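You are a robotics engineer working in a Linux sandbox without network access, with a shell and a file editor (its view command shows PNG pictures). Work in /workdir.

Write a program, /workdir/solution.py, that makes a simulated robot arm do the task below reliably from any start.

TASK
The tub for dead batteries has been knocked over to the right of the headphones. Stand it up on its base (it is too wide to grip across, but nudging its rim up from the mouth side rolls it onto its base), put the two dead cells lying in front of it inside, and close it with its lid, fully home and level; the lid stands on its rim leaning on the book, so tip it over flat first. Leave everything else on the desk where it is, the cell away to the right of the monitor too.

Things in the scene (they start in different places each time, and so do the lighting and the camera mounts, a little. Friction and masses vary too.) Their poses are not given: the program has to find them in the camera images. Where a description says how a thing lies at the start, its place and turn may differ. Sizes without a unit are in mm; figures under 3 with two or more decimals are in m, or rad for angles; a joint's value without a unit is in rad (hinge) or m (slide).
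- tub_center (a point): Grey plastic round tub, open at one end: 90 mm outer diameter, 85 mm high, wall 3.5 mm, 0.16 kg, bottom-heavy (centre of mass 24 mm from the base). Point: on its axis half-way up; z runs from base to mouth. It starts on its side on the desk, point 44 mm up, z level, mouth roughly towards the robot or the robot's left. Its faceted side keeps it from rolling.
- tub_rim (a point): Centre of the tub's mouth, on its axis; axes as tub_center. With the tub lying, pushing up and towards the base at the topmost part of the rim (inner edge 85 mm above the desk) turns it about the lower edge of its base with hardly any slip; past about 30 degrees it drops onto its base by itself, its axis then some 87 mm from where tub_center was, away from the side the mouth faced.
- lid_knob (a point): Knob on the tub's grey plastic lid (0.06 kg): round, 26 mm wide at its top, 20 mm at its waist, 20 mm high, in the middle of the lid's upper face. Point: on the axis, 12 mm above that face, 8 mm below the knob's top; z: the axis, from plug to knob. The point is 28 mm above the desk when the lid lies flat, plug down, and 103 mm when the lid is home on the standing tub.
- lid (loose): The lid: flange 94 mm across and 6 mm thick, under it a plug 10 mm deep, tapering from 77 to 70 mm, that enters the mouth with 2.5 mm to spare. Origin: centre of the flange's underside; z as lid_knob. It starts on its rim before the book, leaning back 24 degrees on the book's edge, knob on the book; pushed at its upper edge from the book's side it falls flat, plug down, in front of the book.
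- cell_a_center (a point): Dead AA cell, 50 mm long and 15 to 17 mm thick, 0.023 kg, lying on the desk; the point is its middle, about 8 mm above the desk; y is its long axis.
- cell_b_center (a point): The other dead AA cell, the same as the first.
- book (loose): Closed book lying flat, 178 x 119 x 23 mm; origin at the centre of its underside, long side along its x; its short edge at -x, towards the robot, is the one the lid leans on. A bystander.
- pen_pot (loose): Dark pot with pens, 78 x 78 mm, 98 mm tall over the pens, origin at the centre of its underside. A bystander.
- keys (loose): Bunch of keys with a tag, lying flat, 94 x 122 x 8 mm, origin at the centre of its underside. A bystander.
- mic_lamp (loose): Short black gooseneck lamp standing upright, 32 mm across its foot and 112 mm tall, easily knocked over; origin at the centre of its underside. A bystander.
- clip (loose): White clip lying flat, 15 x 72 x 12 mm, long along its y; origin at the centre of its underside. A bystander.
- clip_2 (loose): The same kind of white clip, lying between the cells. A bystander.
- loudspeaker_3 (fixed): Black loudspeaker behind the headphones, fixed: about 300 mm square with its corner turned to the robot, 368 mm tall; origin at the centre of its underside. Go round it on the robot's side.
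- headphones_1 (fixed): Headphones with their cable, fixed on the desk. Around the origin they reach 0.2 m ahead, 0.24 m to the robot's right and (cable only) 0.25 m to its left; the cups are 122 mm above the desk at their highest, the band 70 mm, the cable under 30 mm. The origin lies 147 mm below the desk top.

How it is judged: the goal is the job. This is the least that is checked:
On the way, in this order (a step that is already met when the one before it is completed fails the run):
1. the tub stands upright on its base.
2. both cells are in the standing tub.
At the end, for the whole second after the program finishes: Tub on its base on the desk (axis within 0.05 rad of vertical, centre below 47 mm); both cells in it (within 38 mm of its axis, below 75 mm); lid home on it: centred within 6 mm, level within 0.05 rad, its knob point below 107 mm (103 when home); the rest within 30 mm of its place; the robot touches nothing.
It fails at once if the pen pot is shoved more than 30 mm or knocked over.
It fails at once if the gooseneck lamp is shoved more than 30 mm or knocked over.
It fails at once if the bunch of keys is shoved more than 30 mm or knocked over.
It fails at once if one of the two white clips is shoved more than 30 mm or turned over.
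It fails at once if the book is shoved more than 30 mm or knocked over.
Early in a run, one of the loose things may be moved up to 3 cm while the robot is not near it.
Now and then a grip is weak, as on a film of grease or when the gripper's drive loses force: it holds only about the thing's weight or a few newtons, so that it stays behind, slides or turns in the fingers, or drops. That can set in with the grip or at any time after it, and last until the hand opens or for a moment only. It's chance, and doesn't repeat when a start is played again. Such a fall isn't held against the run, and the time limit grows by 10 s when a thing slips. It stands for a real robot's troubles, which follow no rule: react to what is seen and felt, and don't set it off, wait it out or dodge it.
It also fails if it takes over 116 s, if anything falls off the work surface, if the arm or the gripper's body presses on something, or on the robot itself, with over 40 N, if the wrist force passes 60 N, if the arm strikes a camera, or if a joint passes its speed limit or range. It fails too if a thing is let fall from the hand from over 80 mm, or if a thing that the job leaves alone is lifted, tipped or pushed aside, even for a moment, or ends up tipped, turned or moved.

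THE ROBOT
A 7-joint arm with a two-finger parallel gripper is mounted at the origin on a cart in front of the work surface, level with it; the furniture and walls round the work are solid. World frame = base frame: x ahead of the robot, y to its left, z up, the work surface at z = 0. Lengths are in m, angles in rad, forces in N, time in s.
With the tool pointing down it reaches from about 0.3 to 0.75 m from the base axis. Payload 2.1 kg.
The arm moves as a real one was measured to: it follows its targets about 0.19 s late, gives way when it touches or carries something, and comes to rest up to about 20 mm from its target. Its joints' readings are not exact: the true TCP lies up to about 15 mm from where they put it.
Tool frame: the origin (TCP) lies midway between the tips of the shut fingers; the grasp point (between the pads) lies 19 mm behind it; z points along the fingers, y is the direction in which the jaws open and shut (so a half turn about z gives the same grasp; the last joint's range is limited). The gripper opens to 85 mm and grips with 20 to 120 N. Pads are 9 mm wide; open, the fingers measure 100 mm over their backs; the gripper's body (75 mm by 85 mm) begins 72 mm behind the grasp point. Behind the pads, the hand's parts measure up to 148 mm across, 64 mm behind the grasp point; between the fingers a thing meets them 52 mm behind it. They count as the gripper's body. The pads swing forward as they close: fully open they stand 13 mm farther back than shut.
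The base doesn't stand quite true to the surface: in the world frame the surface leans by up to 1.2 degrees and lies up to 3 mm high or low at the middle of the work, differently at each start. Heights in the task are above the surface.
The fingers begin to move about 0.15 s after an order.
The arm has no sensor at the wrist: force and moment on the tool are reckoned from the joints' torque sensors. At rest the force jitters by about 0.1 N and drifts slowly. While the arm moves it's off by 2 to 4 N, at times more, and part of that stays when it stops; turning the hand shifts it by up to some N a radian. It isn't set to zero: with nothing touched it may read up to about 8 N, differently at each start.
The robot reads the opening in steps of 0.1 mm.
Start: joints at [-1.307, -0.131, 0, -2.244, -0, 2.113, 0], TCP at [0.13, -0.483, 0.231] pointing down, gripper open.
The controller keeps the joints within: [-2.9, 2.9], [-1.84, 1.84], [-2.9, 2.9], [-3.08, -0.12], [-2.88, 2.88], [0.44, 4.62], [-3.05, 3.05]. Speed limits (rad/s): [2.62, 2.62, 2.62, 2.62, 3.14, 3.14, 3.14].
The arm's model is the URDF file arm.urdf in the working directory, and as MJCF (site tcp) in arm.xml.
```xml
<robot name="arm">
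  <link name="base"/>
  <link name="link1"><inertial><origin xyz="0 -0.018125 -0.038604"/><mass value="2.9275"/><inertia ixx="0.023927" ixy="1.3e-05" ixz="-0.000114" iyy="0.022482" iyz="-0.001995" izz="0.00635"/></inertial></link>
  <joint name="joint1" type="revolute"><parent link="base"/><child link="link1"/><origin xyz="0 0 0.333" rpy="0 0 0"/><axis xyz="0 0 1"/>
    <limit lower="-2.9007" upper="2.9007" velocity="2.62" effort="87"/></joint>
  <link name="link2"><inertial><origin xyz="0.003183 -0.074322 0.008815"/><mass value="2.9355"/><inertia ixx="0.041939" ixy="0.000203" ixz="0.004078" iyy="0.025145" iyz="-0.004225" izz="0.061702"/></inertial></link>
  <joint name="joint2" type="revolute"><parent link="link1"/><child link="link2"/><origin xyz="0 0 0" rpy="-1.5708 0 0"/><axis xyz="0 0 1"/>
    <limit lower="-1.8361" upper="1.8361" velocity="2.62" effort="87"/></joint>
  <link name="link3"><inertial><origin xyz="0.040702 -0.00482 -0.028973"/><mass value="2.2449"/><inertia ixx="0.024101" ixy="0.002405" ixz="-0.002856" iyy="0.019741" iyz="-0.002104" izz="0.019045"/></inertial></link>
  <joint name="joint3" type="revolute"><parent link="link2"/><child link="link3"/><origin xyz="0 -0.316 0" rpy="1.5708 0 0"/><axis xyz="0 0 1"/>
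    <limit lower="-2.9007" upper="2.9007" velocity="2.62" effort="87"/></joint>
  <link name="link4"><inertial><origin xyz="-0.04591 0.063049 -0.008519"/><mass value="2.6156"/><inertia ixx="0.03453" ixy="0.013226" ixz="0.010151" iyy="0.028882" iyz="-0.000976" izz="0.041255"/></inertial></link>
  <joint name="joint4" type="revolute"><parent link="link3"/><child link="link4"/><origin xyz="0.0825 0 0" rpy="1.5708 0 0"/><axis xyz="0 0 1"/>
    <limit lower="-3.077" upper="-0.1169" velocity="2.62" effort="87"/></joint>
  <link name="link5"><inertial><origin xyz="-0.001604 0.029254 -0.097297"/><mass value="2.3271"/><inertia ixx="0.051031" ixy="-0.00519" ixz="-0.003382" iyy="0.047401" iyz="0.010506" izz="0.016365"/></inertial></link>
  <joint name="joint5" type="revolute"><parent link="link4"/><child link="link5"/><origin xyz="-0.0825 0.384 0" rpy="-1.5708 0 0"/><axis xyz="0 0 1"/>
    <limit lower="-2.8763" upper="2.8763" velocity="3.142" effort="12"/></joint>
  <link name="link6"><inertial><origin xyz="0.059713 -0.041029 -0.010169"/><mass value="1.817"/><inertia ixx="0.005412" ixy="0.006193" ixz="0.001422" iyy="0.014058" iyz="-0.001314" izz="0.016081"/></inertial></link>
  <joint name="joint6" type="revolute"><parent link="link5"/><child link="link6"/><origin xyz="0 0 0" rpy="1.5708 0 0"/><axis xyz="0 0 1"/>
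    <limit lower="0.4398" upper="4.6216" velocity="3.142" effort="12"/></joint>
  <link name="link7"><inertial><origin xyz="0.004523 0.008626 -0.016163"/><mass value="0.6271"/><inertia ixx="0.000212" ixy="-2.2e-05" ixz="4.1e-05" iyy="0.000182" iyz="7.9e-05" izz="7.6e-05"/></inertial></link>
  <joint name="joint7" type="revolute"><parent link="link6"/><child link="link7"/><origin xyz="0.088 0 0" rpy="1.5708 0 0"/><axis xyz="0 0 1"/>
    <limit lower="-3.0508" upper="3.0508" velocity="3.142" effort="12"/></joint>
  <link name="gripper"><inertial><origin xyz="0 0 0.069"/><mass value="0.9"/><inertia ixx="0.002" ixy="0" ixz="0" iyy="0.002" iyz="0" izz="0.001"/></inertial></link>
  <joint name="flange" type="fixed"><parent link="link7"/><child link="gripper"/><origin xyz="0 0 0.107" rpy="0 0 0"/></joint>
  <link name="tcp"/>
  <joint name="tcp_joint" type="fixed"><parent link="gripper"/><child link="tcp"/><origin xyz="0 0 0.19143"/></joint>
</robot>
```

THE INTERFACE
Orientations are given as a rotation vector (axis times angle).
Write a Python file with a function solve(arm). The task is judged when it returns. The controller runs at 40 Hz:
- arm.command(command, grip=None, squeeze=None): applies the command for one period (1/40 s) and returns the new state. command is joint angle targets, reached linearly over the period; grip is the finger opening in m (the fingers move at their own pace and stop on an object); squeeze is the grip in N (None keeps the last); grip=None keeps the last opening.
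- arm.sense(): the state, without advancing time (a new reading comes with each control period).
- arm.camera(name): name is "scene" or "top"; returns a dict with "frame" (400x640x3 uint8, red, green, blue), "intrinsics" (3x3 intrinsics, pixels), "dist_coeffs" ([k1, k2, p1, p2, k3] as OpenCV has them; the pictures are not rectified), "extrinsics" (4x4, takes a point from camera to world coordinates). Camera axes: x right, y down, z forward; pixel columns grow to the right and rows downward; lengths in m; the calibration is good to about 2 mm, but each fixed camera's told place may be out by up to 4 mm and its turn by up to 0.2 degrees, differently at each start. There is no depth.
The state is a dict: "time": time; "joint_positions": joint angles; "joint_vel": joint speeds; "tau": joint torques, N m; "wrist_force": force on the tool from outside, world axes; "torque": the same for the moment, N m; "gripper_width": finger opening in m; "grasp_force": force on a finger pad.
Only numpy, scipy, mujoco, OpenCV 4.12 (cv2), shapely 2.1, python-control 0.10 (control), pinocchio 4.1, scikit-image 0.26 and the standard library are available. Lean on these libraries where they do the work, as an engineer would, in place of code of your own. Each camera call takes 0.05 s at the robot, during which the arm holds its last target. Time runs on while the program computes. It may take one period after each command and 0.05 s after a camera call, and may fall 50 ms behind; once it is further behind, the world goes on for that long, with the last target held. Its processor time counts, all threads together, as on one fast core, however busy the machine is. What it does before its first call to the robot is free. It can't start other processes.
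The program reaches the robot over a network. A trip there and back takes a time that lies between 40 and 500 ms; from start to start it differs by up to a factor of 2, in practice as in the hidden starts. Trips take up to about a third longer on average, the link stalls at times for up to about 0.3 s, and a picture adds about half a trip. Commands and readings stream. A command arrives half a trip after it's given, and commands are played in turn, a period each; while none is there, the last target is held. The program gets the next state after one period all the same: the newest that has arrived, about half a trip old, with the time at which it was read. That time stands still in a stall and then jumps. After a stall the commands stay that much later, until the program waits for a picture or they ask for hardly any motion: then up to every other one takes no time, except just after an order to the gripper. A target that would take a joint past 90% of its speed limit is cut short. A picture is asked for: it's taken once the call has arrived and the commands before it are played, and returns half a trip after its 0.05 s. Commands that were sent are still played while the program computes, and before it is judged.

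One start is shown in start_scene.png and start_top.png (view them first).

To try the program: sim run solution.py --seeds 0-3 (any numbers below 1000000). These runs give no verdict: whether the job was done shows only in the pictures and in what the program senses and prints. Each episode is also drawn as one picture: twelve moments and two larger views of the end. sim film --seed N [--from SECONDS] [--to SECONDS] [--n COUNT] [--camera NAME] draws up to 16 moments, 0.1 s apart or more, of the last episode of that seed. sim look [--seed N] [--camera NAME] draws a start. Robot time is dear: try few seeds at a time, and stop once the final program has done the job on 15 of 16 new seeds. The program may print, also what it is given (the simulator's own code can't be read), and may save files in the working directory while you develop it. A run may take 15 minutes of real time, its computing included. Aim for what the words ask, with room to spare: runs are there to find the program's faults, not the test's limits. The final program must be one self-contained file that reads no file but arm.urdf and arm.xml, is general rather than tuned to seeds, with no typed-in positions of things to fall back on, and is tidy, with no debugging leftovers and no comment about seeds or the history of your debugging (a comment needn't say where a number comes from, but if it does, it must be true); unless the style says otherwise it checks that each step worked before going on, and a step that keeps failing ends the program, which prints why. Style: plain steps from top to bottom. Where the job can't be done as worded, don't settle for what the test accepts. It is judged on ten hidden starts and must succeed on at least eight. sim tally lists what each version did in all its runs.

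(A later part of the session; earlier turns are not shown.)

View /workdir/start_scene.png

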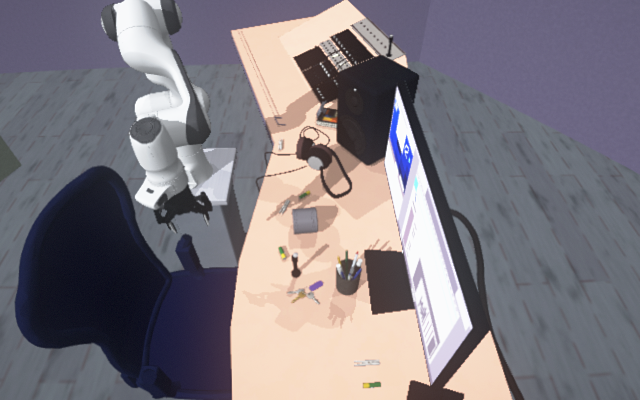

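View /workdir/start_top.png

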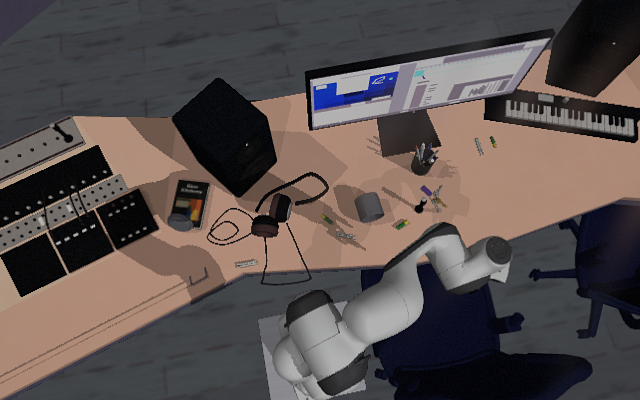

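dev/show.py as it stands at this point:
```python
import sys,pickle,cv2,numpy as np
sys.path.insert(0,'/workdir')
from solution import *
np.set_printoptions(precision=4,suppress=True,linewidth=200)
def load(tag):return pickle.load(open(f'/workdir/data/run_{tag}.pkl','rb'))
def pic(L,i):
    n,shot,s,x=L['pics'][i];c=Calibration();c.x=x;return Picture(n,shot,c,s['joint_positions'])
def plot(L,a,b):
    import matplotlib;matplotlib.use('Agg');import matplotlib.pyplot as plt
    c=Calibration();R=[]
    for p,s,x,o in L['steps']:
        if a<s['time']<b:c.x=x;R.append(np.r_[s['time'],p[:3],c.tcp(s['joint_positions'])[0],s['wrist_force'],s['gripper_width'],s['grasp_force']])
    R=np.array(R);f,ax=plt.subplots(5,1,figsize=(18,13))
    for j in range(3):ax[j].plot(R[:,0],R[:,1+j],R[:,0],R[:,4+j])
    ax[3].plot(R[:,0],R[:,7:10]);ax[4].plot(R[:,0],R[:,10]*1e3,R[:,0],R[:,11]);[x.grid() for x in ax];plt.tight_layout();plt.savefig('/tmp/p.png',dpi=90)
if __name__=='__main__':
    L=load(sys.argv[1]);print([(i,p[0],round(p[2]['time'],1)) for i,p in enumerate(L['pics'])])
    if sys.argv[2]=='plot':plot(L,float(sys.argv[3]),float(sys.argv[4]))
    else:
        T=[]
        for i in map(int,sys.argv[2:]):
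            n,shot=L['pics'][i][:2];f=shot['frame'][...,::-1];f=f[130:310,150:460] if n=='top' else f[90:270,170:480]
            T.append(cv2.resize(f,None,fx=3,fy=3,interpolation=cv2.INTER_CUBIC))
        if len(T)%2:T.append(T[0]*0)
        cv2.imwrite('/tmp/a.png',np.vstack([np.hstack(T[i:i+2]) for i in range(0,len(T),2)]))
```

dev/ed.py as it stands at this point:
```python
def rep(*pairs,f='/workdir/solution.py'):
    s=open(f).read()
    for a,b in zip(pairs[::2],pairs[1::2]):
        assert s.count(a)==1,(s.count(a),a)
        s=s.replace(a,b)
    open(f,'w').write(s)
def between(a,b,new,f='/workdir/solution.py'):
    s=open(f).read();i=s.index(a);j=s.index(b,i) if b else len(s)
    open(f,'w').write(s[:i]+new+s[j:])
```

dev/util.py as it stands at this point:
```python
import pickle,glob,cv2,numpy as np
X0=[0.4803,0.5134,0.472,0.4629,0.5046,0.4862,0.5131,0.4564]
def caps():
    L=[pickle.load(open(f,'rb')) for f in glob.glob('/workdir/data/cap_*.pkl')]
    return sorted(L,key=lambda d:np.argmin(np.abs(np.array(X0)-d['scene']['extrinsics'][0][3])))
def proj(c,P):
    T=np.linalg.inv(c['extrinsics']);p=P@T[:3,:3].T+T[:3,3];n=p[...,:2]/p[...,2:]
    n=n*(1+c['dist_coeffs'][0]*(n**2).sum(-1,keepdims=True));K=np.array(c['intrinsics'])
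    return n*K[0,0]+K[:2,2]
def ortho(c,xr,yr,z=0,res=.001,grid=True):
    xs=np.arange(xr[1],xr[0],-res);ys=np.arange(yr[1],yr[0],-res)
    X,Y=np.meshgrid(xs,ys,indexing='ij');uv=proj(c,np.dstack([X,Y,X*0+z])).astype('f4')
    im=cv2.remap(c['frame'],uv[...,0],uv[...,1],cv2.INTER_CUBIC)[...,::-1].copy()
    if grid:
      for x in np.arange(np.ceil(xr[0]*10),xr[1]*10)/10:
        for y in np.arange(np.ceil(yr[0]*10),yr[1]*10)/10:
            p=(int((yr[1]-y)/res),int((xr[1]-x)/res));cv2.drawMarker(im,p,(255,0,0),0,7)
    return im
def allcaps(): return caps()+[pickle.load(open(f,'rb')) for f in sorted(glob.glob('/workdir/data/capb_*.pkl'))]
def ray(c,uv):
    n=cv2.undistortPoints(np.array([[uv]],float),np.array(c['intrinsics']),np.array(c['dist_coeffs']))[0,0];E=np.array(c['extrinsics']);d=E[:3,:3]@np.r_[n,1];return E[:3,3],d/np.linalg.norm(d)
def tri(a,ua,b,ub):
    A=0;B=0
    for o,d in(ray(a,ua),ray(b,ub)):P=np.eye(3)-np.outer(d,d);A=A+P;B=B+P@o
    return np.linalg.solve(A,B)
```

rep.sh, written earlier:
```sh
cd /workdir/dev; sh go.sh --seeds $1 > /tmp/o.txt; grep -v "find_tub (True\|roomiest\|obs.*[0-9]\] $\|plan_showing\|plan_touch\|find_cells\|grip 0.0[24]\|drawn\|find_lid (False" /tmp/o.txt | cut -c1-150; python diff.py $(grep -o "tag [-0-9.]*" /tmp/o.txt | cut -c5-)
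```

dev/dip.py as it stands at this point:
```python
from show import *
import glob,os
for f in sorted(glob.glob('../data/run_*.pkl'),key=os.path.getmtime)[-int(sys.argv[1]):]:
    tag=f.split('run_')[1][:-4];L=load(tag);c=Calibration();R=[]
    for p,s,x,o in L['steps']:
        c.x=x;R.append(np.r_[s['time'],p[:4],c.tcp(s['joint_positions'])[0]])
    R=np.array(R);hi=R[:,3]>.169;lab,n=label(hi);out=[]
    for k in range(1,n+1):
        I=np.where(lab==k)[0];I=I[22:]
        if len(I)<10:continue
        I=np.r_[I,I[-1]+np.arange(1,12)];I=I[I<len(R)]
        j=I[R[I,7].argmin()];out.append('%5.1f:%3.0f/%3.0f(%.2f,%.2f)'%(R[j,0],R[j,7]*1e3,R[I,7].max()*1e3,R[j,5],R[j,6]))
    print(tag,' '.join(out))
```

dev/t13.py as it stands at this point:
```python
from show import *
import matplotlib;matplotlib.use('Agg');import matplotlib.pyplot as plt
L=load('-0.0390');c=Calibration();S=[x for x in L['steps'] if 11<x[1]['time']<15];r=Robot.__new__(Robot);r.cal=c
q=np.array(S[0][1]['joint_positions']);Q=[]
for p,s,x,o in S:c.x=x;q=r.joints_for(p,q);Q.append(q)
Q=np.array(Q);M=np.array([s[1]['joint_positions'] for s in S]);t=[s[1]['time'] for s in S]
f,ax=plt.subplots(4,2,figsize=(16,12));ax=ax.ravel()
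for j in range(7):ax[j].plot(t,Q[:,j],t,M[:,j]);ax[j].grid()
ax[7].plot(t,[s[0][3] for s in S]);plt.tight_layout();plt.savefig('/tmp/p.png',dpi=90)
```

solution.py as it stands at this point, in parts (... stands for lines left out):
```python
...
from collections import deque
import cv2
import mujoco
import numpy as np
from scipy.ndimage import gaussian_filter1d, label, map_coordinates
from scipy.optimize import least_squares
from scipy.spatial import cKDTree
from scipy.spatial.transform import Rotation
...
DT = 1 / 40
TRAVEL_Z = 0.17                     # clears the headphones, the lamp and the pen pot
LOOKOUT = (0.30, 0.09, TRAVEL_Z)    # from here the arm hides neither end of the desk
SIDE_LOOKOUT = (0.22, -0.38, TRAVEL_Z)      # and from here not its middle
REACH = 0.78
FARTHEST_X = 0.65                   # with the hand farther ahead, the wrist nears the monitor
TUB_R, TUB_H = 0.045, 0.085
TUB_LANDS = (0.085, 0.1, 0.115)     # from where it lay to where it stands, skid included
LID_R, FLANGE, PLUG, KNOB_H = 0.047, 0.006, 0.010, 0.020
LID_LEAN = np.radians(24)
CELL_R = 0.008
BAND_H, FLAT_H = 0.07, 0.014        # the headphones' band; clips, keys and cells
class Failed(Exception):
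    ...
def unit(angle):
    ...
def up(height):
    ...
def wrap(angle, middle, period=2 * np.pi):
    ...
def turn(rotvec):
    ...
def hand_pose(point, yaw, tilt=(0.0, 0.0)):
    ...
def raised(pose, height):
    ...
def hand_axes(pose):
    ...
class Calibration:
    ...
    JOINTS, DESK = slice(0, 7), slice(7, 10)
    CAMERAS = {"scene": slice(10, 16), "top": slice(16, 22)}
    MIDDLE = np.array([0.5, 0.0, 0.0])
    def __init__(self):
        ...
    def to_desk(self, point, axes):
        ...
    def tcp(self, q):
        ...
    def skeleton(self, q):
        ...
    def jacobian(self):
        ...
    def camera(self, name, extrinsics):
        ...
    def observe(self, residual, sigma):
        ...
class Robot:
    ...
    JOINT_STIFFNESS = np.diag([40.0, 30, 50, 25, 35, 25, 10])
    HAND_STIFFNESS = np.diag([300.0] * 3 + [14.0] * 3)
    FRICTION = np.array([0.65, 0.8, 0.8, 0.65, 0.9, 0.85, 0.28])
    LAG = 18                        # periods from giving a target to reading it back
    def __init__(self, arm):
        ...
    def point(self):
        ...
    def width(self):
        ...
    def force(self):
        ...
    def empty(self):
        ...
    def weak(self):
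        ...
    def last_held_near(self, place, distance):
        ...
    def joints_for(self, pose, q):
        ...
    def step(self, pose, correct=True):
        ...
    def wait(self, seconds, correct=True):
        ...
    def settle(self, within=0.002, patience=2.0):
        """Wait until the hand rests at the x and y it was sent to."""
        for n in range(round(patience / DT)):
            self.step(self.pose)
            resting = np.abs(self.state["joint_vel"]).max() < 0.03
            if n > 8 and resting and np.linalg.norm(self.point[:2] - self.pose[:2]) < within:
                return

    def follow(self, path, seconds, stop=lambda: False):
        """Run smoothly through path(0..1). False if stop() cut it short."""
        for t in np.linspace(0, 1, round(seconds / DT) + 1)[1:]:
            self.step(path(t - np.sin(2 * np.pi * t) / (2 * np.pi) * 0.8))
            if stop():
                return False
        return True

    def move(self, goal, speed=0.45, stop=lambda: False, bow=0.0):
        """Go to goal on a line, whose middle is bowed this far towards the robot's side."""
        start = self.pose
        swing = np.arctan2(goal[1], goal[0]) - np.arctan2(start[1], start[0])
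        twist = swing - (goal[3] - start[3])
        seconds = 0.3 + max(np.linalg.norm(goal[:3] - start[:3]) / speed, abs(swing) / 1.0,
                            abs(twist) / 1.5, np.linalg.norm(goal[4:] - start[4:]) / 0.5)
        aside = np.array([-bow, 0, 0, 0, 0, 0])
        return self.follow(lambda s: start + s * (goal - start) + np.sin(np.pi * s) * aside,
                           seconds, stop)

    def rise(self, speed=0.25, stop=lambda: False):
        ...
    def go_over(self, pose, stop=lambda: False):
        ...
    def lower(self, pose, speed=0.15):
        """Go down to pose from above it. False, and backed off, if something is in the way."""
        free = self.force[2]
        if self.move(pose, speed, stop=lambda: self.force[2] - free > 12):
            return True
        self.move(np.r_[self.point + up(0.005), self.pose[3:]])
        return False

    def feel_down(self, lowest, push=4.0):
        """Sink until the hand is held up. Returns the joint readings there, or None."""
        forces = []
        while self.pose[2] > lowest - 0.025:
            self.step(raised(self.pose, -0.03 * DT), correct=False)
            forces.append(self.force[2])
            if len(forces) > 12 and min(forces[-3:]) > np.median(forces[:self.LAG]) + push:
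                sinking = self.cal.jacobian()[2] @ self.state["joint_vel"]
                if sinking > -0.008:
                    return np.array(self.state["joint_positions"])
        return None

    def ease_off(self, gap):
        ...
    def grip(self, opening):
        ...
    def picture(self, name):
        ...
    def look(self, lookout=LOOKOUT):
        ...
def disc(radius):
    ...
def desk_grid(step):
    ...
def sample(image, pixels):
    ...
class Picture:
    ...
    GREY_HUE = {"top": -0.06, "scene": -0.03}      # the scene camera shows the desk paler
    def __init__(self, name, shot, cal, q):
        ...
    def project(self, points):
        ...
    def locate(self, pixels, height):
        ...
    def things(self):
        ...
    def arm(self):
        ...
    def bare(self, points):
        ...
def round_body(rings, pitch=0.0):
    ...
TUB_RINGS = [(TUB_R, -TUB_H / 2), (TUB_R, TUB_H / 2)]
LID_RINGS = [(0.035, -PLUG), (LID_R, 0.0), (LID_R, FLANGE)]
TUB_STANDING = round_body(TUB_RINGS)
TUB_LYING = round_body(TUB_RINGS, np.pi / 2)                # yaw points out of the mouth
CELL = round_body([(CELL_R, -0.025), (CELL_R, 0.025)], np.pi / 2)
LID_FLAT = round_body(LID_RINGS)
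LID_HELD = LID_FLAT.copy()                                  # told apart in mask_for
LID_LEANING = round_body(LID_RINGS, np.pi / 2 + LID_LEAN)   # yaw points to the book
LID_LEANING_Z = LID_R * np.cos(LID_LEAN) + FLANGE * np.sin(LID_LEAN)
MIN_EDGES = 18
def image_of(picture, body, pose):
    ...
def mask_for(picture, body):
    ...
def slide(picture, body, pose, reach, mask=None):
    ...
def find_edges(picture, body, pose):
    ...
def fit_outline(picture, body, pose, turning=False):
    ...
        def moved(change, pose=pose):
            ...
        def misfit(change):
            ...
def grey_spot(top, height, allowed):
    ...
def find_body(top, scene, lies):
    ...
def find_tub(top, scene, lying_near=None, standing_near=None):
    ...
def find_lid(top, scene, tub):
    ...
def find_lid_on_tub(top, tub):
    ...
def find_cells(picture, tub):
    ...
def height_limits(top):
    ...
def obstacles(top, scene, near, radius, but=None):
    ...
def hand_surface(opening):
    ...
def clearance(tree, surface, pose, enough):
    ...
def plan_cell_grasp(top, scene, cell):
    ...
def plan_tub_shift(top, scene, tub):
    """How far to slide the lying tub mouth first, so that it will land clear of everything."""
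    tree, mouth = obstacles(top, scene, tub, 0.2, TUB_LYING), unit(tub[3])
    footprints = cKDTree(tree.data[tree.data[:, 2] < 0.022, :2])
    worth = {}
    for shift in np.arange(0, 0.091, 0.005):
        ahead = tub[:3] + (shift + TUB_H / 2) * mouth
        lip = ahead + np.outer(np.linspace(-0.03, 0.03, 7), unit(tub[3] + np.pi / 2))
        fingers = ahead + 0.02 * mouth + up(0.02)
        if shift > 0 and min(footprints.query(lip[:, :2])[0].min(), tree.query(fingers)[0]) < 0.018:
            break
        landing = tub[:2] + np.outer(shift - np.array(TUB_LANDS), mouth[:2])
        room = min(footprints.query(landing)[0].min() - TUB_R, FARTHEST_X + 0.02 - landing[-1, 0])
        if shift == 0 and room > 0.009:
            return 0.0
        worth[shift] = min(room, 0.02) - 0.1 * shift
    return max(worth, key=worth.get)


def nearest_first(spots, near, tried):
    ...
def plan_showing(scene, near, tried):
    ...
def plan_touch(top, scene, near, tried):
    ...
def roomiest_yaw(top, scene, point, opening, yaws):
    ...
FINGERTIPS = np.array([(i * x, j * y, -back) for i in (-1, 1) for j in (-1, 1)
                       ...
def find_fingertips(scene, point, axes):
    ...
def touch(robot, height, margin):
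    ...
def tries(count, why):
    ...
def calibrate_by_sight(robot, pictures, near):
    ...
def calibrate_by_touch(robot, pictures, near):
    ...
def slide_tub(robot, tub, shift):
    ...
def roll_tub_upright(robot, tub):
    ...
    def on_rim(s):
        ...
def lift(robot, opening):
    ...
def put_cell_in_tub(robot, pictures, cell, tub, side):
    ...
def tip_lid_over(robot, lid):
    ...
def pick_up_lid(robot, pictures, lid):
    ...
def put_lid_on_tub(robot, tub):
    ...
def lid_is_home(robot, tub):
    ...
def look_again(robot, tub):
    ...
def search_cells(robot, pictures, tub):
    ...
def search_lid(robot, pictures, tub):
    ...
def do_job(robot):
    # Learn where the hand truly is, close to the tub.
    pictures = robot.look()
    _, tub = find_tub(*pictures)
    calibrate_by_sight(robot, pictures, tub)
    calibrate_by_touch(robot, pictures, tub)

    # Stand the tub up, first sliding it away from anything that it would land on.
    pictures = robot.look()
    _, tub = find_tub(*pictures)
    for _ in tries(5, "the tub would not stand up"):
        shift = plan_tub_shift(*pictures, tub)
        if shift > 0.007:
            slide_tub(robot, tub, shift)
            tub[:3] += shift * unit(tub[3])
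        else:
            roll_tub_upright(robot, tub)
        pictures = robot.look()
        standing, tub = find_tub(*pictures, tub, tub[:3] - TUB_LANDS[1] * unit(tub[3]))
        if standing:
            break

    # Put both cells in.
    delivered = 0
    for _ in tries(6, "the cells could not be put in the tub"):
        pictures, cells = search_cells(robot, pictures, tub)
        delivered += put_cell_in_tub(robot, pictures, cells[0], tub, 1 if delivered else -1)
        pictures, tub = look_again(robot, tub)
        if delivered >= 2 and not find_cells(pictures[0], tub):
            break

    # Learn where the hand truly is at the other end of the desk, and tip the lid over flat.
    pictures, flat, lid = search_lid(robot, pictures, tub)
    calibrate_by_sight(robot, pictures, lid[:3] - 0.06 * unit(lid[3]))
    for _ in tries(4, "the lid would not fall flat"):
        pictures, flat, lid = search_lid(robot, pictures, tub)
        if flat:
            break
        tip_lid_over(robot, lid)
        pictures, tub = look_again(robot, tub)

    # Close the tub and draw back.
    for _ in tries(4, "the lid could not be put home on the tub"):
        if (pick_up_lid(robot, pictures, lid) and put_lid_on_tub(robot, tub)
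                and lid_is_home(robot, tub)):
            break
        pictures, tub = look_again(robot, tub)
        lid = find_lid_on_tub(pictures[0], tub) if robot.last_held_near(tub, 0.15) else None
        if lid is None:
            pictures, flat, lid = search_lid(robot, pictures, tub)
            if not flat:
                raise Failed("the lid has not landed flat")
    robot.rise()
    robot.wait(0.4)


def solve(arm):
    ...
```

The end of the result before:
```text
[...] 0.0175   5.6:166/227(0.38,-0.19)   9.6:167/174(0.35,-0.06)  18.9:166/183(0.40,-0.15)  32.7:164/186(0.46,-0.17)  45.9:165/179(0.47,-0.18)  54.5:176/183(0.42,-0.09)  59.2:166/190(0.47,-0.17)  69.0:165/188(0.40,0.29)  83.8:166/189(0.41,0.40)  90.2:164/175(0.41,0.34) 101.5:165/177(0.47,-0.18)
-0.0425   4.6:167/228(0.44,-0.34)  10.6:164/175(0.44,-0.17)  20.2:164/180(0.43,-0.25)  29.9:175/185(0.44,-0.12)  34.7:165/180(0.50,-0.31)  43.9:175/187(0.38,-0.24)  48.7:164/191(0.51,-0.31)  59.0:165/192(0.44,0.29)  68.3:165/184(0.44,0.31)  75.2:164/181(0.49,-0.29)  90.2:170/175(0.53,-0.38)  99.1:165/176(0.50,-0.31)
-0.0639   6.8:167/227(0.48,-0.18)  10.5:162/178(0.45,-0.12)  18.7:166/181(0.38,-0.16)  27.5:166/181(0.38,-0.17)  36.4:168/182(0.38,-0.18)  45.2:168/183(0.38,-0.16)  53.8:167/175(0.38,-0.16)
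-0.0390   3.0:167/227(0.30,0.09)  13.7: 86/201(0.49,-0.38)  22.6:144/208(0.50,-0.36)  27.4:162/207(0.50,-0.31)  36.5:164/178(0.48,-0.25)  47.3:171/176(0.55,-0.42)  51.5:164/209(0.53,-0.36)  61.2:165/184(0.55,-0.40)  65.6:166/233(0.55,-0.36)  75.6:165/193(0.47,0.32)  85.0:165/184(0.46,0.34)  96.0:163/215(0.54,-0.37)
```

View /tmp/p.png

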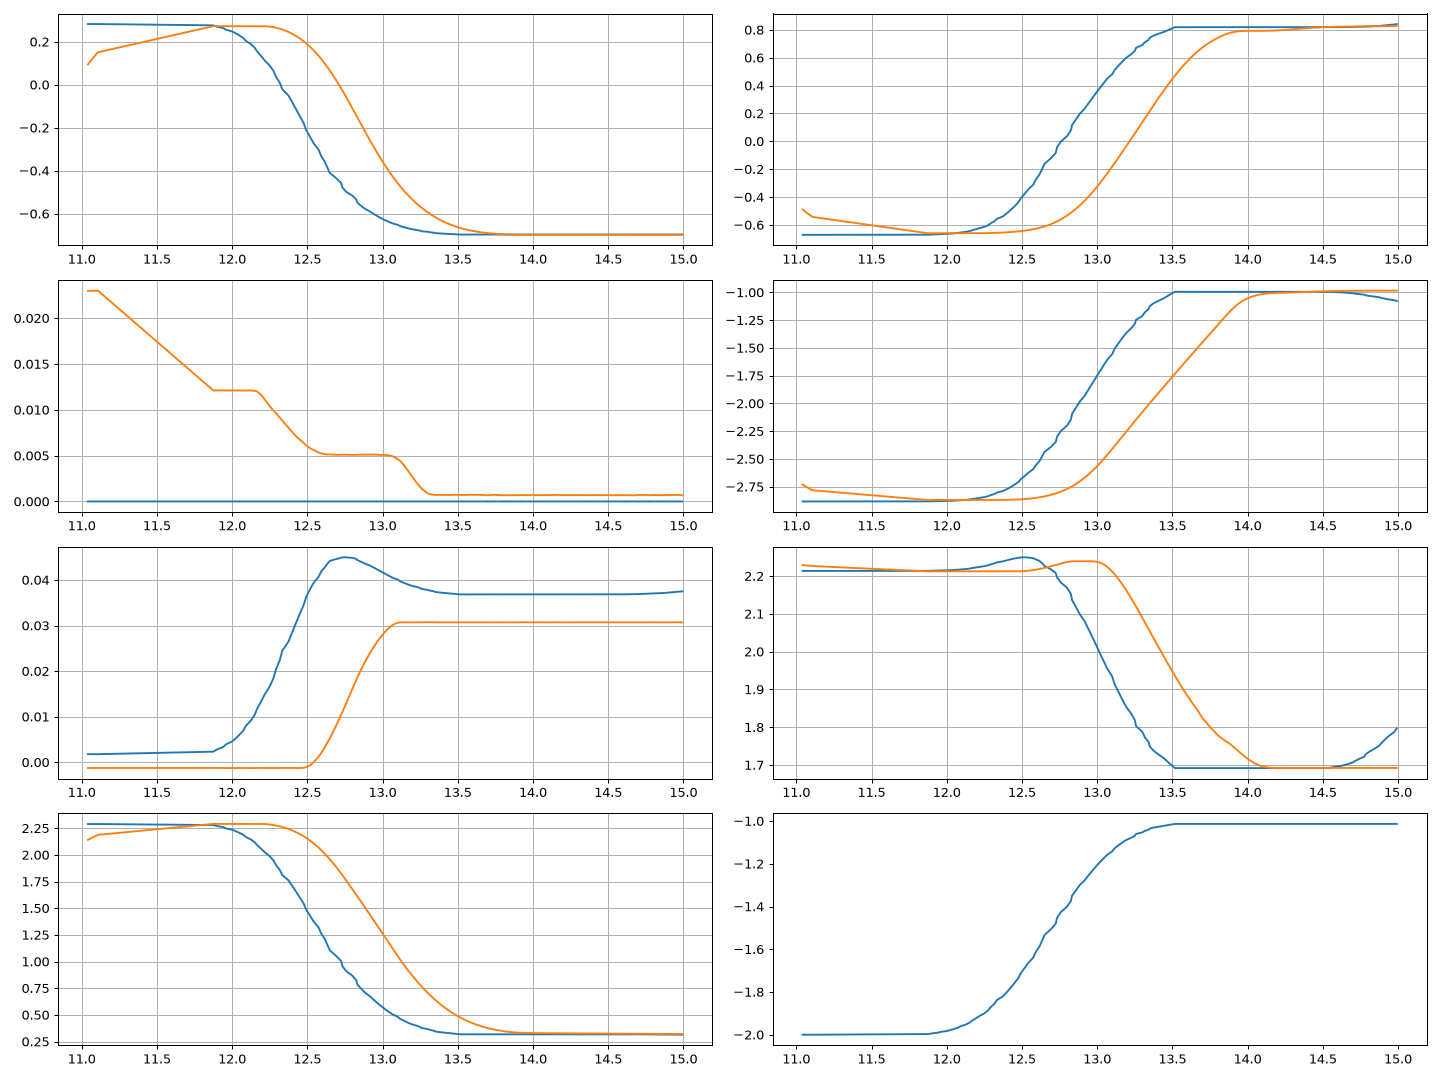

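```bash
cd /workdir/dev; cat > t14.py <<'EOF'
from show import *
import glob,os
import matplotlib;matplotlib.use('Agg');import matplotlib.pyplot as plt
f_,ax=plt.subplots(2,4,figsize=(18,10));ax=ax.ravel();rows=[]
for f in sorted(glob.glob('../data/run_*.pkl'),key=os.path.getmtime)[-11:]:
    tag=f.split('run_')[1][:-4];L=load(tag);c=Calibration();r=Robot.__new__(Robot);r.cal=c;S=L['steps'];q=np.array(S[0][1]['joint_positions']);Q=[];Z=[]
    for p,s,x,o in S:c.x=x;q=r.joints_for(p,q);Q.append(q);Z.append((p[2],c.tcp(s['joint_positions'])[0][2]))
    V=np.diff(Q,axis=0)/DT;M=np.array([s[1]['joint_vel'] for s in S]);Z=np.array(Z)
    lab,n=label((np.abs(V).max(1)>.15)&(Z[1:,0]>.169))
    for k in range(1,n+1):
        I=np.where(lab==k)[0]
        if len(I)<20 or I[0]<5:continue
        J=np.arange(I[0]+28,min(I[-1]+16,len(S)))
        if not len(J):continue
        pk=lambda A:A[np.abs(A).argmax(0),np.arange(7)]
        rows.append(np.r_[pk(V[I]),pk(M[I[0]:I[-1]+16]),Z[J,1].min(),Z[J,1].max()])
R=np.array(rows)
for a,j in zip(ax,(0,1,3,5,6)):a.plot(R[:,j],R[:,7+j],'.');a.grid();a.set_title(f'joint {j+1}: measured vs commanded peak')
ax[5].plot(R[:,3],R[:,14],'.',R[:,3],R[:,15],'.');ax[5].grid();ax[6].plot(R[:,1],R[:,14],'.',R[:,1],R[:,15],'.');ax[6].grid()
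plt.tight_layout();plt.savefig('/tmp/p.png',dpi=85)
EOF
python t14.py
```

View /tmp/p.png

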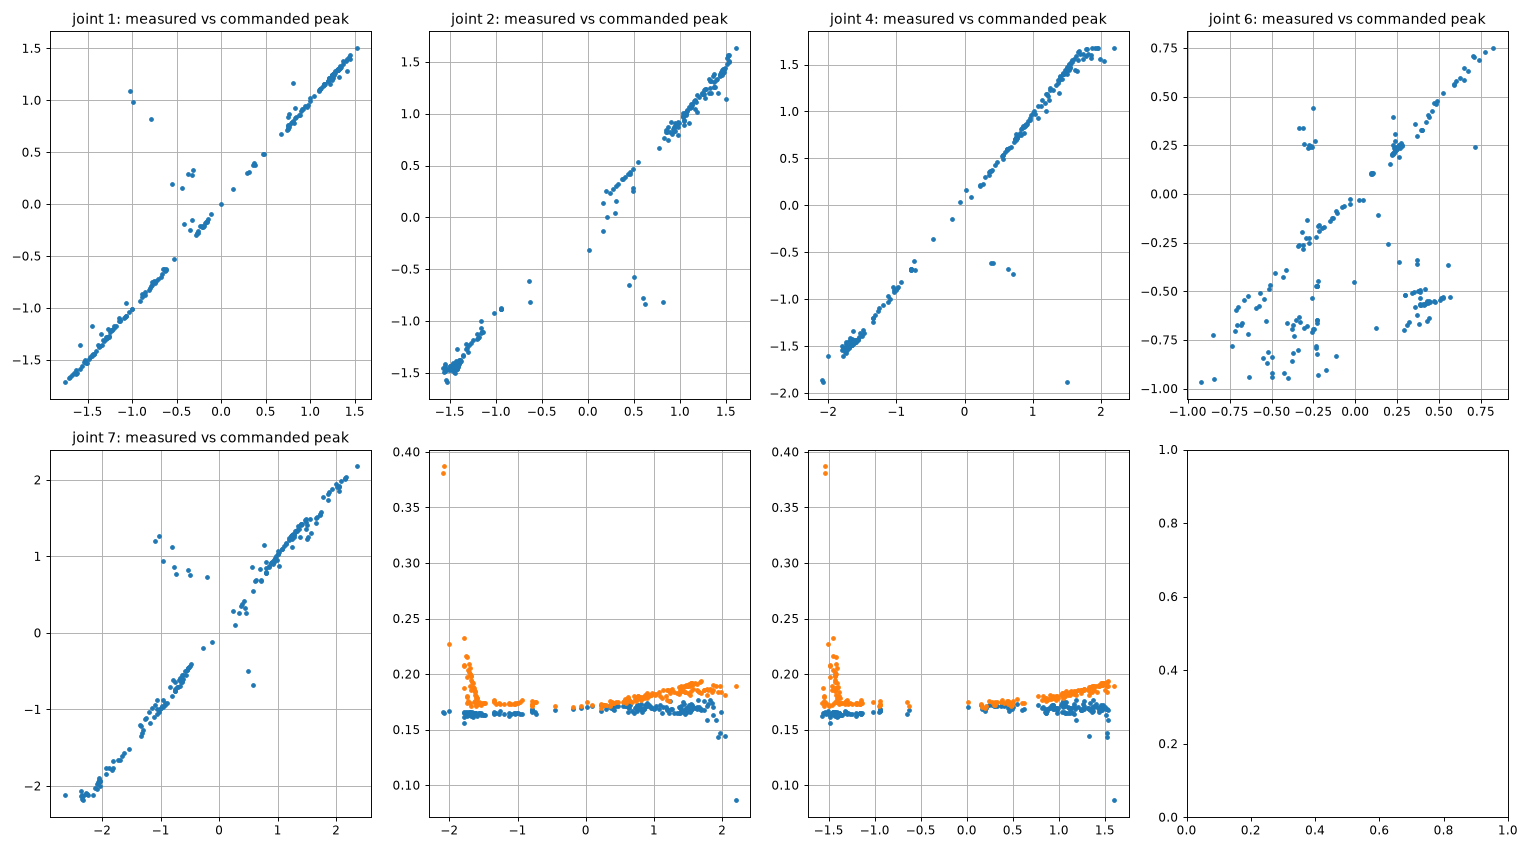

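```bash
cd /workdir/dev; cp ../solution.py sol_v12.py; python - <<'EOF'
from ed import *
rep('''    LAG = 18 ''','''    TOP_SPEED = np.array([1.7, 1.5, 1.5, 1.45, 2.0, 2.0, 2.0])      # faster, a joint falls behind
    LAG = 18 ''',
'''            tub[:3] += shift * unit(tub[3])
        else:
            roll_tub_upright(robot, tub)
        pictures = robot.look()
        standing, tub = find_tub(*pictures, tub, tub[:3] - TUB_LANDS[1] * unit(tub[3]))
''','''            hints = ()
        else:
            roll_tub_upright(robot, tub)
            hints = tub, tub[:3] - TUB_LANDS[1] * unit(tub[3])
        pictures = robot.look()
        standing, tub = find_tub(*pictures, *hints)
''')
between('''    def follow(self''','''    def move(self''','''    def follow(self, path, seconds, stop=lambda: False):
        """Run smoothly through path(0..1), within the top speeds. False if stop() cut it short."""
        def eased(t):
            return path(1.0 if t >= 1 else t - np.sin(2 * np.pi * t) / (2 * np.pi) * 0.8)

        t, stride = 0.0, DT / seconds
        while t < 1:
            speeds = np.abs(self.joints_for(eased(t + stride), self.q) - self.q) / DT
            t += stride / max(1.0, np.max(speeds / self.TOP_SPEED))
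            self.step(eased(t))
            if stop():
                return False
        return True

''')
between('''        free = self.force[2]
''','''    def feel_down''','''        limit = self.force[2] + 12
        self.move(pose, speed, stop=lambda: self.force[2] > limit)
        for _ in range(2 * self.LAG):
            if self.force[2] > limit:
                self.move(np.r_[self.point + up(0.005), self.pose[3:]])
                return False
            if self.point[2] < pose[2] + 0.012:
                break
            self.step(pose)
        return True

''')
EOF
cat > t15.py <<'EOF'
from util import allcaps
from show import *
P=[]
for i,d in enumerate(allcaps()):
    cal=Calibration();q=d['s']['joint_positions'];P.append((i,Picture('top',d['top'],cal,q),Picture('scene',d['scene'],cal,q)))
L=load('-0.0390');P.append((122,pic(L,3),pic(L,4)))
for i,t,s in P:
    st,tub=find_tub(t,s);sh=plan_tub_shift(t,s,tub)
    if sh<.007:continue
    mouth=unit(tub[3]);base=np.r_[tub[:2],.06]-(TUB_H/2+.0045)*mouth;tree=obstacles(t,s,tub,.2,TUB_LYING)
    pts=tree.data;d=(pts-tub[:3]);keep=(np.abs(d@mouth)>.048)|(np.abs(d@unit(tub[3]+np.pi/2))>.05);tr=cKDTree(pts[keep]);lo=cKDTree(pts[keep&(pts[:,2]<.1)])
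    pose=hand_pose(base-.012*mouth,wrap(tub[3],-1.8,np.pi),-.13*unit(tub[3]+np.pi/2))
    print(i,sh,tub,round(clearance(tr,hand_surface(.03),pose,.05)*1e3),round(clearance(lo,hand_surface(.03),pose,.05)*1e3),hand_axes(pose)[:,2]@mouth)
EOF
python t15.py; sh rep.sh 122; python dip.py 1; sim tally | tail -1
```

```text
2 0.065 [ 0.4901 -0.3759  0.044   2.042 ] 18 24 0.12963414261969486
4 0.085 [ 0.5187 -0.3786  0.044   1.7589] 0 4 0.12963414261969483
5 0.045 [ 0.595  -0.2672  0.044   2.452 ] 50 50 0.12963414261969486
6 0.03 [ 0.4601 -0.3737  0.044   2.2708] 46 50 0.12963414261969486
7 0.07 [ 0.5292 -0.3568  0.044   2.0865] 1 9 0.12963414261969486
8 0.04 [ 0.5151 -0.3019  0.044   1.9823] 31 49 0.12963414261969486
9 0.09 [ 0.4692 -0.4195  0.044   1.8912] 3 18 0.1296341426196949
15 0.075 [ 0.4341 -0.3706  0.044   1.8197] 20 29 0.12963414261969486
122 0.09 [ 0.5404 -0.4053  0.044   2.1281] 1 1 0.12963414261969483
seed 122: ran (100.17 s, 1.12 s of it while the program computed)
  peaks (forces smoothed over 0.04 s; joint_speed as a share of its limit): {'wrist_N': 12.5, 'joint_speed': 0.66}
  printed:
       2.7 find_tub (False, array([ 0.5398, -0.4028,  0.044 ,  2.1257]))
       5.3 find_fingertips [ 0.75 -2.5 ]
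       8.8   feel [ 594.4 -315.3    3.2] [-0.6  4.7 17.9]
      12.1 find_tub (False, array([ 0.5403, -0.4052,  0.044 ,  2.1282]))
      12.1 plan_tub_shift 0.09
      15.2   settle 1.0s [-0.8 -3.5  1.5]
      18.7 slide_tub None
      21.8 find_tub (False, array([ 0.4933, -0.3333,  0.044 ,  2.1293]))
      21.8 plan_tub_shift 0.015
      24.0   settle 0.6s [-0.3 -2.2 -0.2]
      26.3 slide_tub None
      29.4   obs [0.4 0. ] -> [0.3 0. ] 
      29.4 find_tub (False, array([ 0.4867, -0.3233,  0.044 ,  2.1259]))
      29.4 plan_tub_shift 0.0
      32.5   settle 0.5s [-2.1  3.3 -1.9]
      35.5 roll_tub_upright None
      38.3 plan_cell_grasp (array([ 0.502 , -0.2332,  0.003 ,  0.3893,  0.    , -0.    ]), 0.042)
      42.3   settle 0.6s [-2.1  2.1 -1.6]
      43.8   feel [ 500.9 -232.7   -1.9] [-1.1  0.4 16.6]
      45.0   grip 0.0 0.01308 49.9 z 3.5
      46.0 lift True
      48.6   settle 0.6s [-3.  -1.7 -2.9]
      50.6 put_cell_in_tub True
      53.8 plan_cell_grasp (array([ 0.3837, -0.3175,  0.003 , -1.4944,  0.    ,  0.    ]), 0.042)
      57.4   settle 0.5s [-2.7  0.8 -1.9]
      58.8   feel [ 383.7 -316.2   -0.9] [ 0.   1.3 14.6]
      58.8   obs [0.1] -> [0.] 
      59.9   grip 0.0 0.01332 47.5 z 3.6
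      60.9 lift True
      63.0   settle 0.7s [ 2.2  3.3 -2.1]
      64.9 put_cell_in_tub True
      70.3 find_fingertips [-1.  0.]
      73.1   settle 0.2s [ 0.9 -3.7 -0.4]
      75.3 tip_lid_over None
      77.9 find_lid (True, array([0.4571, 0.4065, 0.01  , 0.    ]))
      81.5   settle 0.8s [-1.8  0.5 -0.4]
      83.1   feel [457.3 406.9  15. ] [ 0.2  0.4 21.8]
      84.3   grip 0.0 0.02172 69.2 z 19.9
      85.2 lift True
      85.2 pick_up_lid True
      88.3 held lid 56 [ 0.0675 -0.7905 -7.    ]
      89.6   settle 0.5s [-1.9 -0.5 -2.4]
      91.0   feel [ 558.9 -415.1   93.7] [ 0.1 -1.  23.4]
      92.0 put_lid_on_tub True
      93.8   grip 0.0 0.0 0.0 z 140.1
      95.2   feel [ 557.3 -414.7  111.3] [-1.6  0.1 19. ]
      95.2 lid_is_home True
    Done: the tub stands, with both cells in it and the lid home.
      96.2 END
    tag -0.0390 cal [ 0.0066 -0.0037  0.0068  0.0003  0.0021 -0.0011 -0.      0.0086  0.0073  0.0011]
1 run
-0.0390   3.0:167/227(0.30,0.09)  10.7:164/187(0.57,-0.27)  20.3:165/188(0.51,-0.32)  27.9:165/181(0.50,-0.31)  37.0:164/178(0.47,-0.26)  47.7:172/175(0.54,-0.41)  52.2:163/182(0.53,-0.36)  62.1:173/184(0.56,-0.41)  66.6:166/191(0.54,-0.36)  76.8:164/191(0.46,0.32)  86.0:165/184(0.46,0.34)  97.0:163/177(0.54,-0.37)
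The program as it stands hasn't run.
```

```bash
cd /workdir; sim tally | tail -2; sim film --seed 122 --from 15.4 --to 17.2 --n 4 --camera scene;  cp $(ls -t pics/part*_122.png | head -1) /tmp/f.png; cd dev; python show.py -0.0390 plot 13 27 >/dev/null
```

View /tmp/f.png

```text
version 14, dev/logged.py: 1 runs, on seeds 122; peak wrist force 12 N, highest fall 20 mm, largest shift of a thing to be left alone 0 mm
The program as it stands hasn't run.
picture: /workdir/pics/part_16_122.png
```

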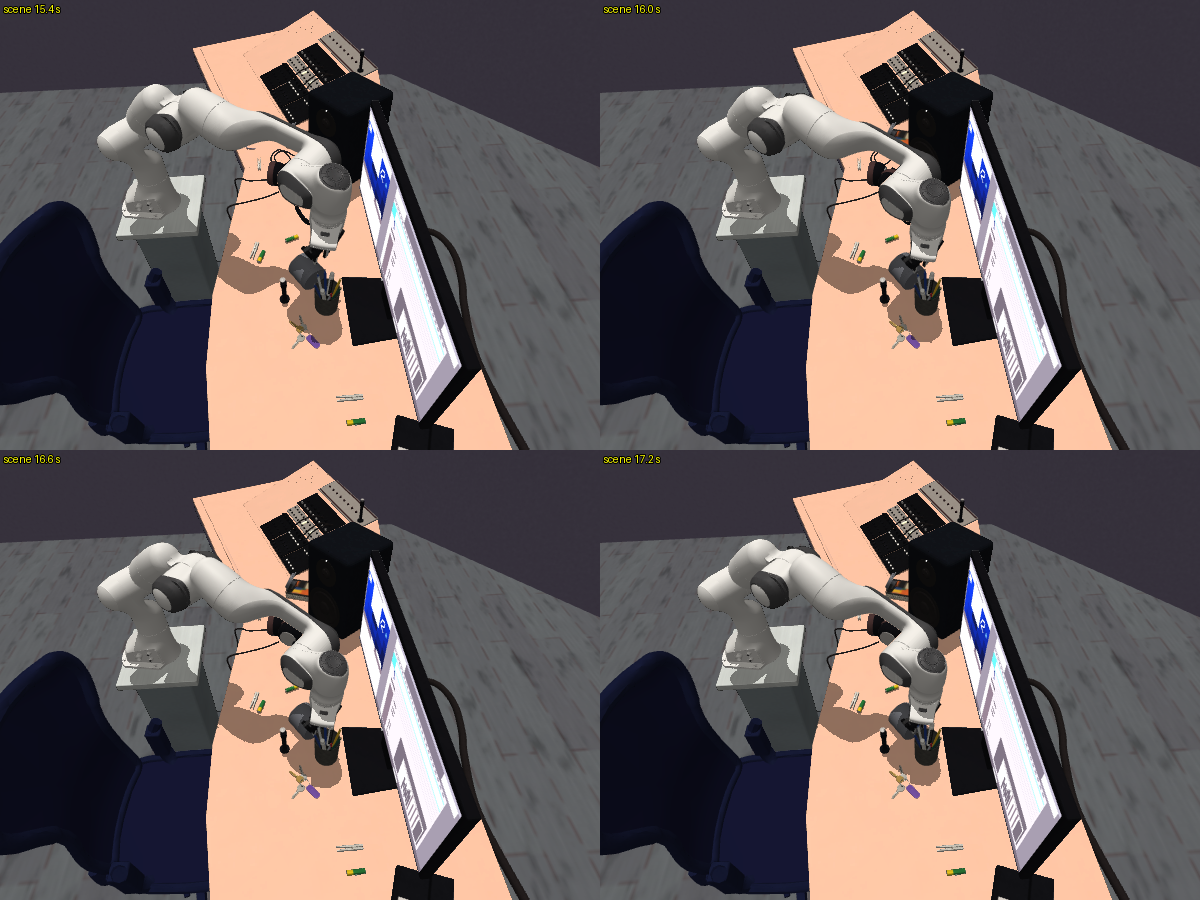

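```bash
cd /workdir/dev; cat > t16.py <<'EOF'
from util import allcaps
from show import *
from scipy.optimize import minimize
P=[]
for i,d in enumerate(allcaps()):
    cal=Calibration();q=d['s']['joint_positions'];P.append((i,Picture('top',d['top'],cal,q),Picture('scene',d['scene'],cal,q),d['top']['frame'],d['scene']['frame']))
L=load('-0.0390');P.append((122,pic(L,3),pic(L,4),L['pics'][3][1]['frame'],L['pics'][4][1]['frame']))
POT=round_body([(.036,0),(.039,.085)]);T=[]
for i,t,s,ft,fs in P:
    st,tub=find_tub(t,s)
    sc,p=slide(s,POT,np.array([.6,-.53,0,0]),16,(s.light<.22)&~s.desk)
    n,p=fit_outline(s,POT,p)
    mouth=unit(tub[3]);d=p[:3]-(tub[:3]-TUB_H/2*mouth)
    pose=hand_pose(np.r_[tub[:2],.06]-(TUB_H/2+.0165)*mouth,wrap(tub[3],-1.8,np.pi),-.13*unit(tub[3]+np.pi/2));H=hand_surface(.03)@hand_axes(pose).T+pose[:3]
    g=lambda z:round((np.linalg.norm(H[H[:,2]<z,:2]-p[:2],axis=1).min()-.039)*1e3)
    print(i,n,p[:2],'behind %.0f aside %.0f'%(-d@mouth*1e3,d@unit(tub[3]+np.pi/2)*1e3),'gap<98',g(.098),'gap<150',g(.15))
    if i in(4,7,9,122):
      R=[]
      for pc,f in((t,ft),(s,fs)):
        u=pc.project(p[:3]+up(.05)).astype(int);x,y=u[0]-45,u[1]-45;im=cv2.resize(f[y:y+90,x:x+90,::-1],None,fx=4,fy=4,interpolation=cv2.INTER_CUBIC)
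        for k in(0,40):cv2.polylines(im,[np.int32((image_of(pc,POT[k:k+40],p)-[x,y]+.5)*4)],True,(0,0,255))
        R.append(im)
      T.append(np.vstack(R))
cv2.imwrite('/tmp/a.png',np.hstack(T))
EOF
python t16.py
```

View /tmp/a.png

```text
0 0 [ 0.6543 -0.5149] behind 204 aside 139 gap<98 166 gap<150 133
1 71 [ 0.5792 -0.5315] behind 112 aside 316 gap<98 260 gap<150 218
2 59 [ 0.5817 -0.5048] behind 114 aside -23 gap<98 44 gap<150 10
3 41 [ 0.5792 -0.5337] behind 177 aside 97 gap<98 122 gap<150 94
4 47 [ 0.5771 -0.5037] behind 91 aside -34 gap<98 22 gap<150 -6
5 66 [ 0.5895 -0.488 ] behind 94 aside 174 gap<98 119 gap<150 77
6 67 [ 0.5881 -0.516 ] behind 149 aside -6 gap<98 80 gap<150 42
7 60 [ 0.5862 -0.4926] behind 104 aside 17 gap<98 34 gap<150 1
8 51 [ 0.5808 -0.4697] behind 138 aside 7 gap<98 68 gap<150 31
9 5 [ 0.6511 -0.5009] behind 92 aside -147 gap<98 94 gap<150 52
10 48 [ 0.5884 -0.5035] behind 118 aside 144 gap<98 106 gap<150 65
11 71 [ 0.5999 -0.5029] behind 203 aside 65 gap<98 137 gap<150 107
12 58 [ 0.6083 -0.4766] behind 261 aside 57 gap<98 193 gap<150 162
13 62 [ 0.5971 -0.4561] behind 171 aside 105 gap<98 120 gap<150 90
14 0 [ 0.6566 -0.4965] behind 198 aside 97 gap<98 142 gap<150 116
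15 63 [ 0.5831 -0.4677] behind 88 aside -120 gap<98 69 gap<150 28
16 56 [ 0.5826 -0.4931] behind 155 aside 184 gap<98 160 gap<150 120
17 64 [ 0.5928 -0.4983] behind 193 aside 157 gap<98 167 gap<150 132
18 56 [ 0.5989 -0.5185] behind 183 aside 36 gap<98 113 gap<150 81
19 66 [ 0.584  -0.4937] behind 174 aside 1 gap<98 105 gap<150 67
122 60 [ 0.5928 -0.5087] behind 73 aside 10 gap<98 4 gap<150 -28
```

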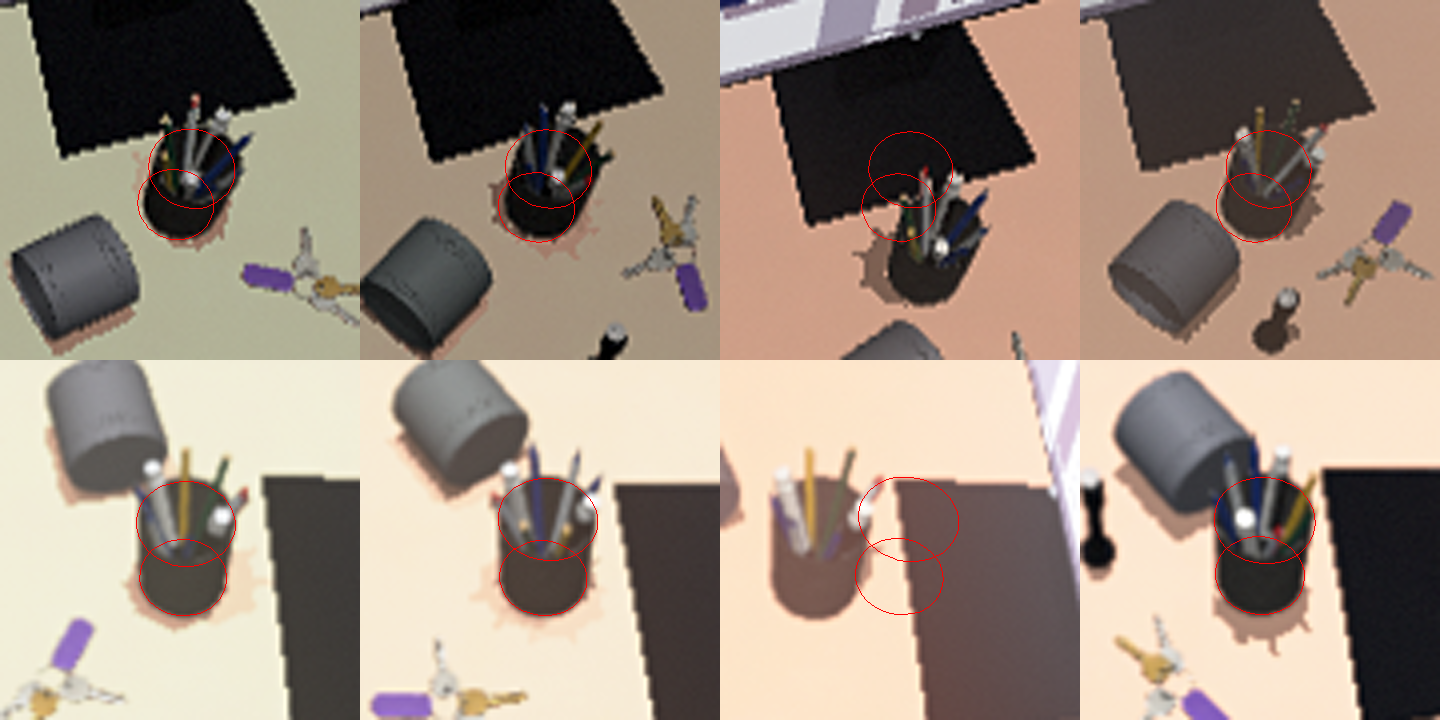

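```bash
cd /workdir/dev; python - <<'EOF'
from ed import *
rep('np.arange(0, 0.091, 0.005)','np.arange(0, 0.121, 0.005)')
EOF
python t15.py | cut -c1-50; cd ..; awk 'length>100{print FNR": "length}' solution.py; python -m pyflakes solution.py; grep -n -i "seed\|debug\|print(" solution.py; sed -n '/^def do_job/,$p' solution.py; sim run solution.py --seeds 123-126 | grep -v "drawn\|printed"; sim tally | tail -1
```

```text
2 0.065 [ 0.4901 -0.3759  0.044   2.042 ] 18 24 0.
4 0.085 [ 0.5187 -0.3786  0.044   1.7589] 0 4 0.12
5 0.045 [ 0.595  -0.2672  0.044   2.452 ] 50 50 0.
6 0.03 [ 0.4601 -0.3737  0.044   2.2708] 46 50 0.1
7 0.07 [ 0.5292 -0.3568  0.044   2.0865] 1 9 0.129
8 0.04 [ 0.5151 -0.3019  0.044   1.9823] 31 49 0.1
9 0.105 [ 0.4692 -0.4195  0.044   1.8912] 3 18 0.1
15 0.075 [ 0.4341 -0.3706  0.044   1.8197] 20 29 0
122 0.1 [ 0.5405 -0.4053  0.044   2.1282] 1 1 0.12
1028:        print(f"Stopped: {reason}.")
1030:        print("Done: the tub stands, with both cells in it and the lid home.")
def do_job(robot):
    # Learn where the hand truly is, close to the tub.
    pictures = robot.look()
    _, tub = find_tub(*pictures)
    calibrate_by_sight(robot, pictures, tub)
    calibrate_by_touch(robot, pictures, tub)

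    # Stand the tub up, first sliding it away from anything that it would land on.
    pictures = robot.look()
    _, tub = find_tub(*pictures)
    for _ in tries(5, "the tub would not stand up"):
        shift = plan_tub_shift(*pictures, tub)
        if shift > 0.007:
            slide_tub(robot, tub, shift)
            hints = ()
        else:
            roll_tub_upright(robot, tub)
            hints = tub, tub[:3] - TUB_LANDS[1] * unit(tub[3])
        pictures = robot.look()
        standing, tub = find_tub(*pictures, *hints)
        if standing:
            break

    # Put both cells in.
    delivered = 0
    for _ in tries(6, "the cells could not be put in the tub"):
        pictures, cells = search_cells(robot, pictures, tub)
        delivered += put_cell_in_tub(robot, pictures, cells[0], tub, 1 if delivered else -1)
        pictures, tub = look_again(robot, tub)
        if delivered >= 2 and not find_cells(pictures[0], tub):
            break

    # Learn where the hand truly is at the other end of the desk, and tip the lid over flat.
    pictures, flat, lid = search_lid(robot, pictures, tub)
    calibrate_by_sight(robot, pictures, lid[:3] - 0.06 * unit(lid[3]))
    for _ in tries(4, "the lid would not fall flat"):
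        pictures, flat, lid = search_lid(robot, pictures, tub)
        if flat:
            break
        tip_lid_over(robot, lid)
        pictures, tub = look_again(robot, tub)

    # Close the tub and draw back.
    for _ in tries(4, "the lid could not be put home on the tub"):
        if (pick_up_lid(robot, pictures, lid) and put_lid_on_tub(robot, tub)
                and lid_is_home(robot, tub)):
            break
        pictures, tub = look_again(robot, tub)
        lid = find_lid_on_tub(pictures[0], tub) if robot.last_held_near(tub, 0.15) else None
        if lid is None:
            pictures, flat, lid = search_lid(robot, pictures, tub)
            if not flat:
                raise Failed("the lid has not landed flat")
    robot.rise()
    robot.wait(0.4)


def solve(arm):
    robot = Robot(arm)
    try:
        do_job(robot)
    except Failed as reason:
        print(f"Stopped: {reason}.")
    else:
        print("Done: the tub stands, with both cells in it and the lid home.")
seed 123: ran (93.07 s, 0.92 s of it while the program computed)
  peaks (forces smoothed over 0.04 s; joint_speed as a share of its limit): {'wrist_N': 14.94, 'joint_speed': 0.66}
    Done: the tub stands, with both cells in it and the lid home.
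seed 124: ran (89.71 s, 0.92 s of it while the program computed)
  peaks (forces smoothed over 0.04 s; joint_speed as a share of its limit): {'wrist_N': 15.34, 'joint_speed': 0.66}
    Done: the tub stands, with both cells in it and the lid home.
seed 125: ran (90.71 s, 0.94 s of it while the program computed)
  peaks (forces smoothed over 0.04 s; joint_speed as a share of its limit): {'wrist_N': 16.2, 'joint_speed': 0.65}
    Done: the tub stands, with both cells in it and the lid home.
seed 126: ran (91.11 s, 0.92 s of it while the program computed)
  peaks (forces smoothed over 0.04 s; joint_speed as a share of its limit): {'wrist_N': 15.96, 'joint_speed': 0.66}
    Done: the tub stands, with both cells in it and the lid home.
4 run
version 15, solution.py as it stands: 4 runs, on seeds 123-126; peak wrist force 16 N, highest fall 26 mm, largest shift of a thing to be left alone 0 mm
```

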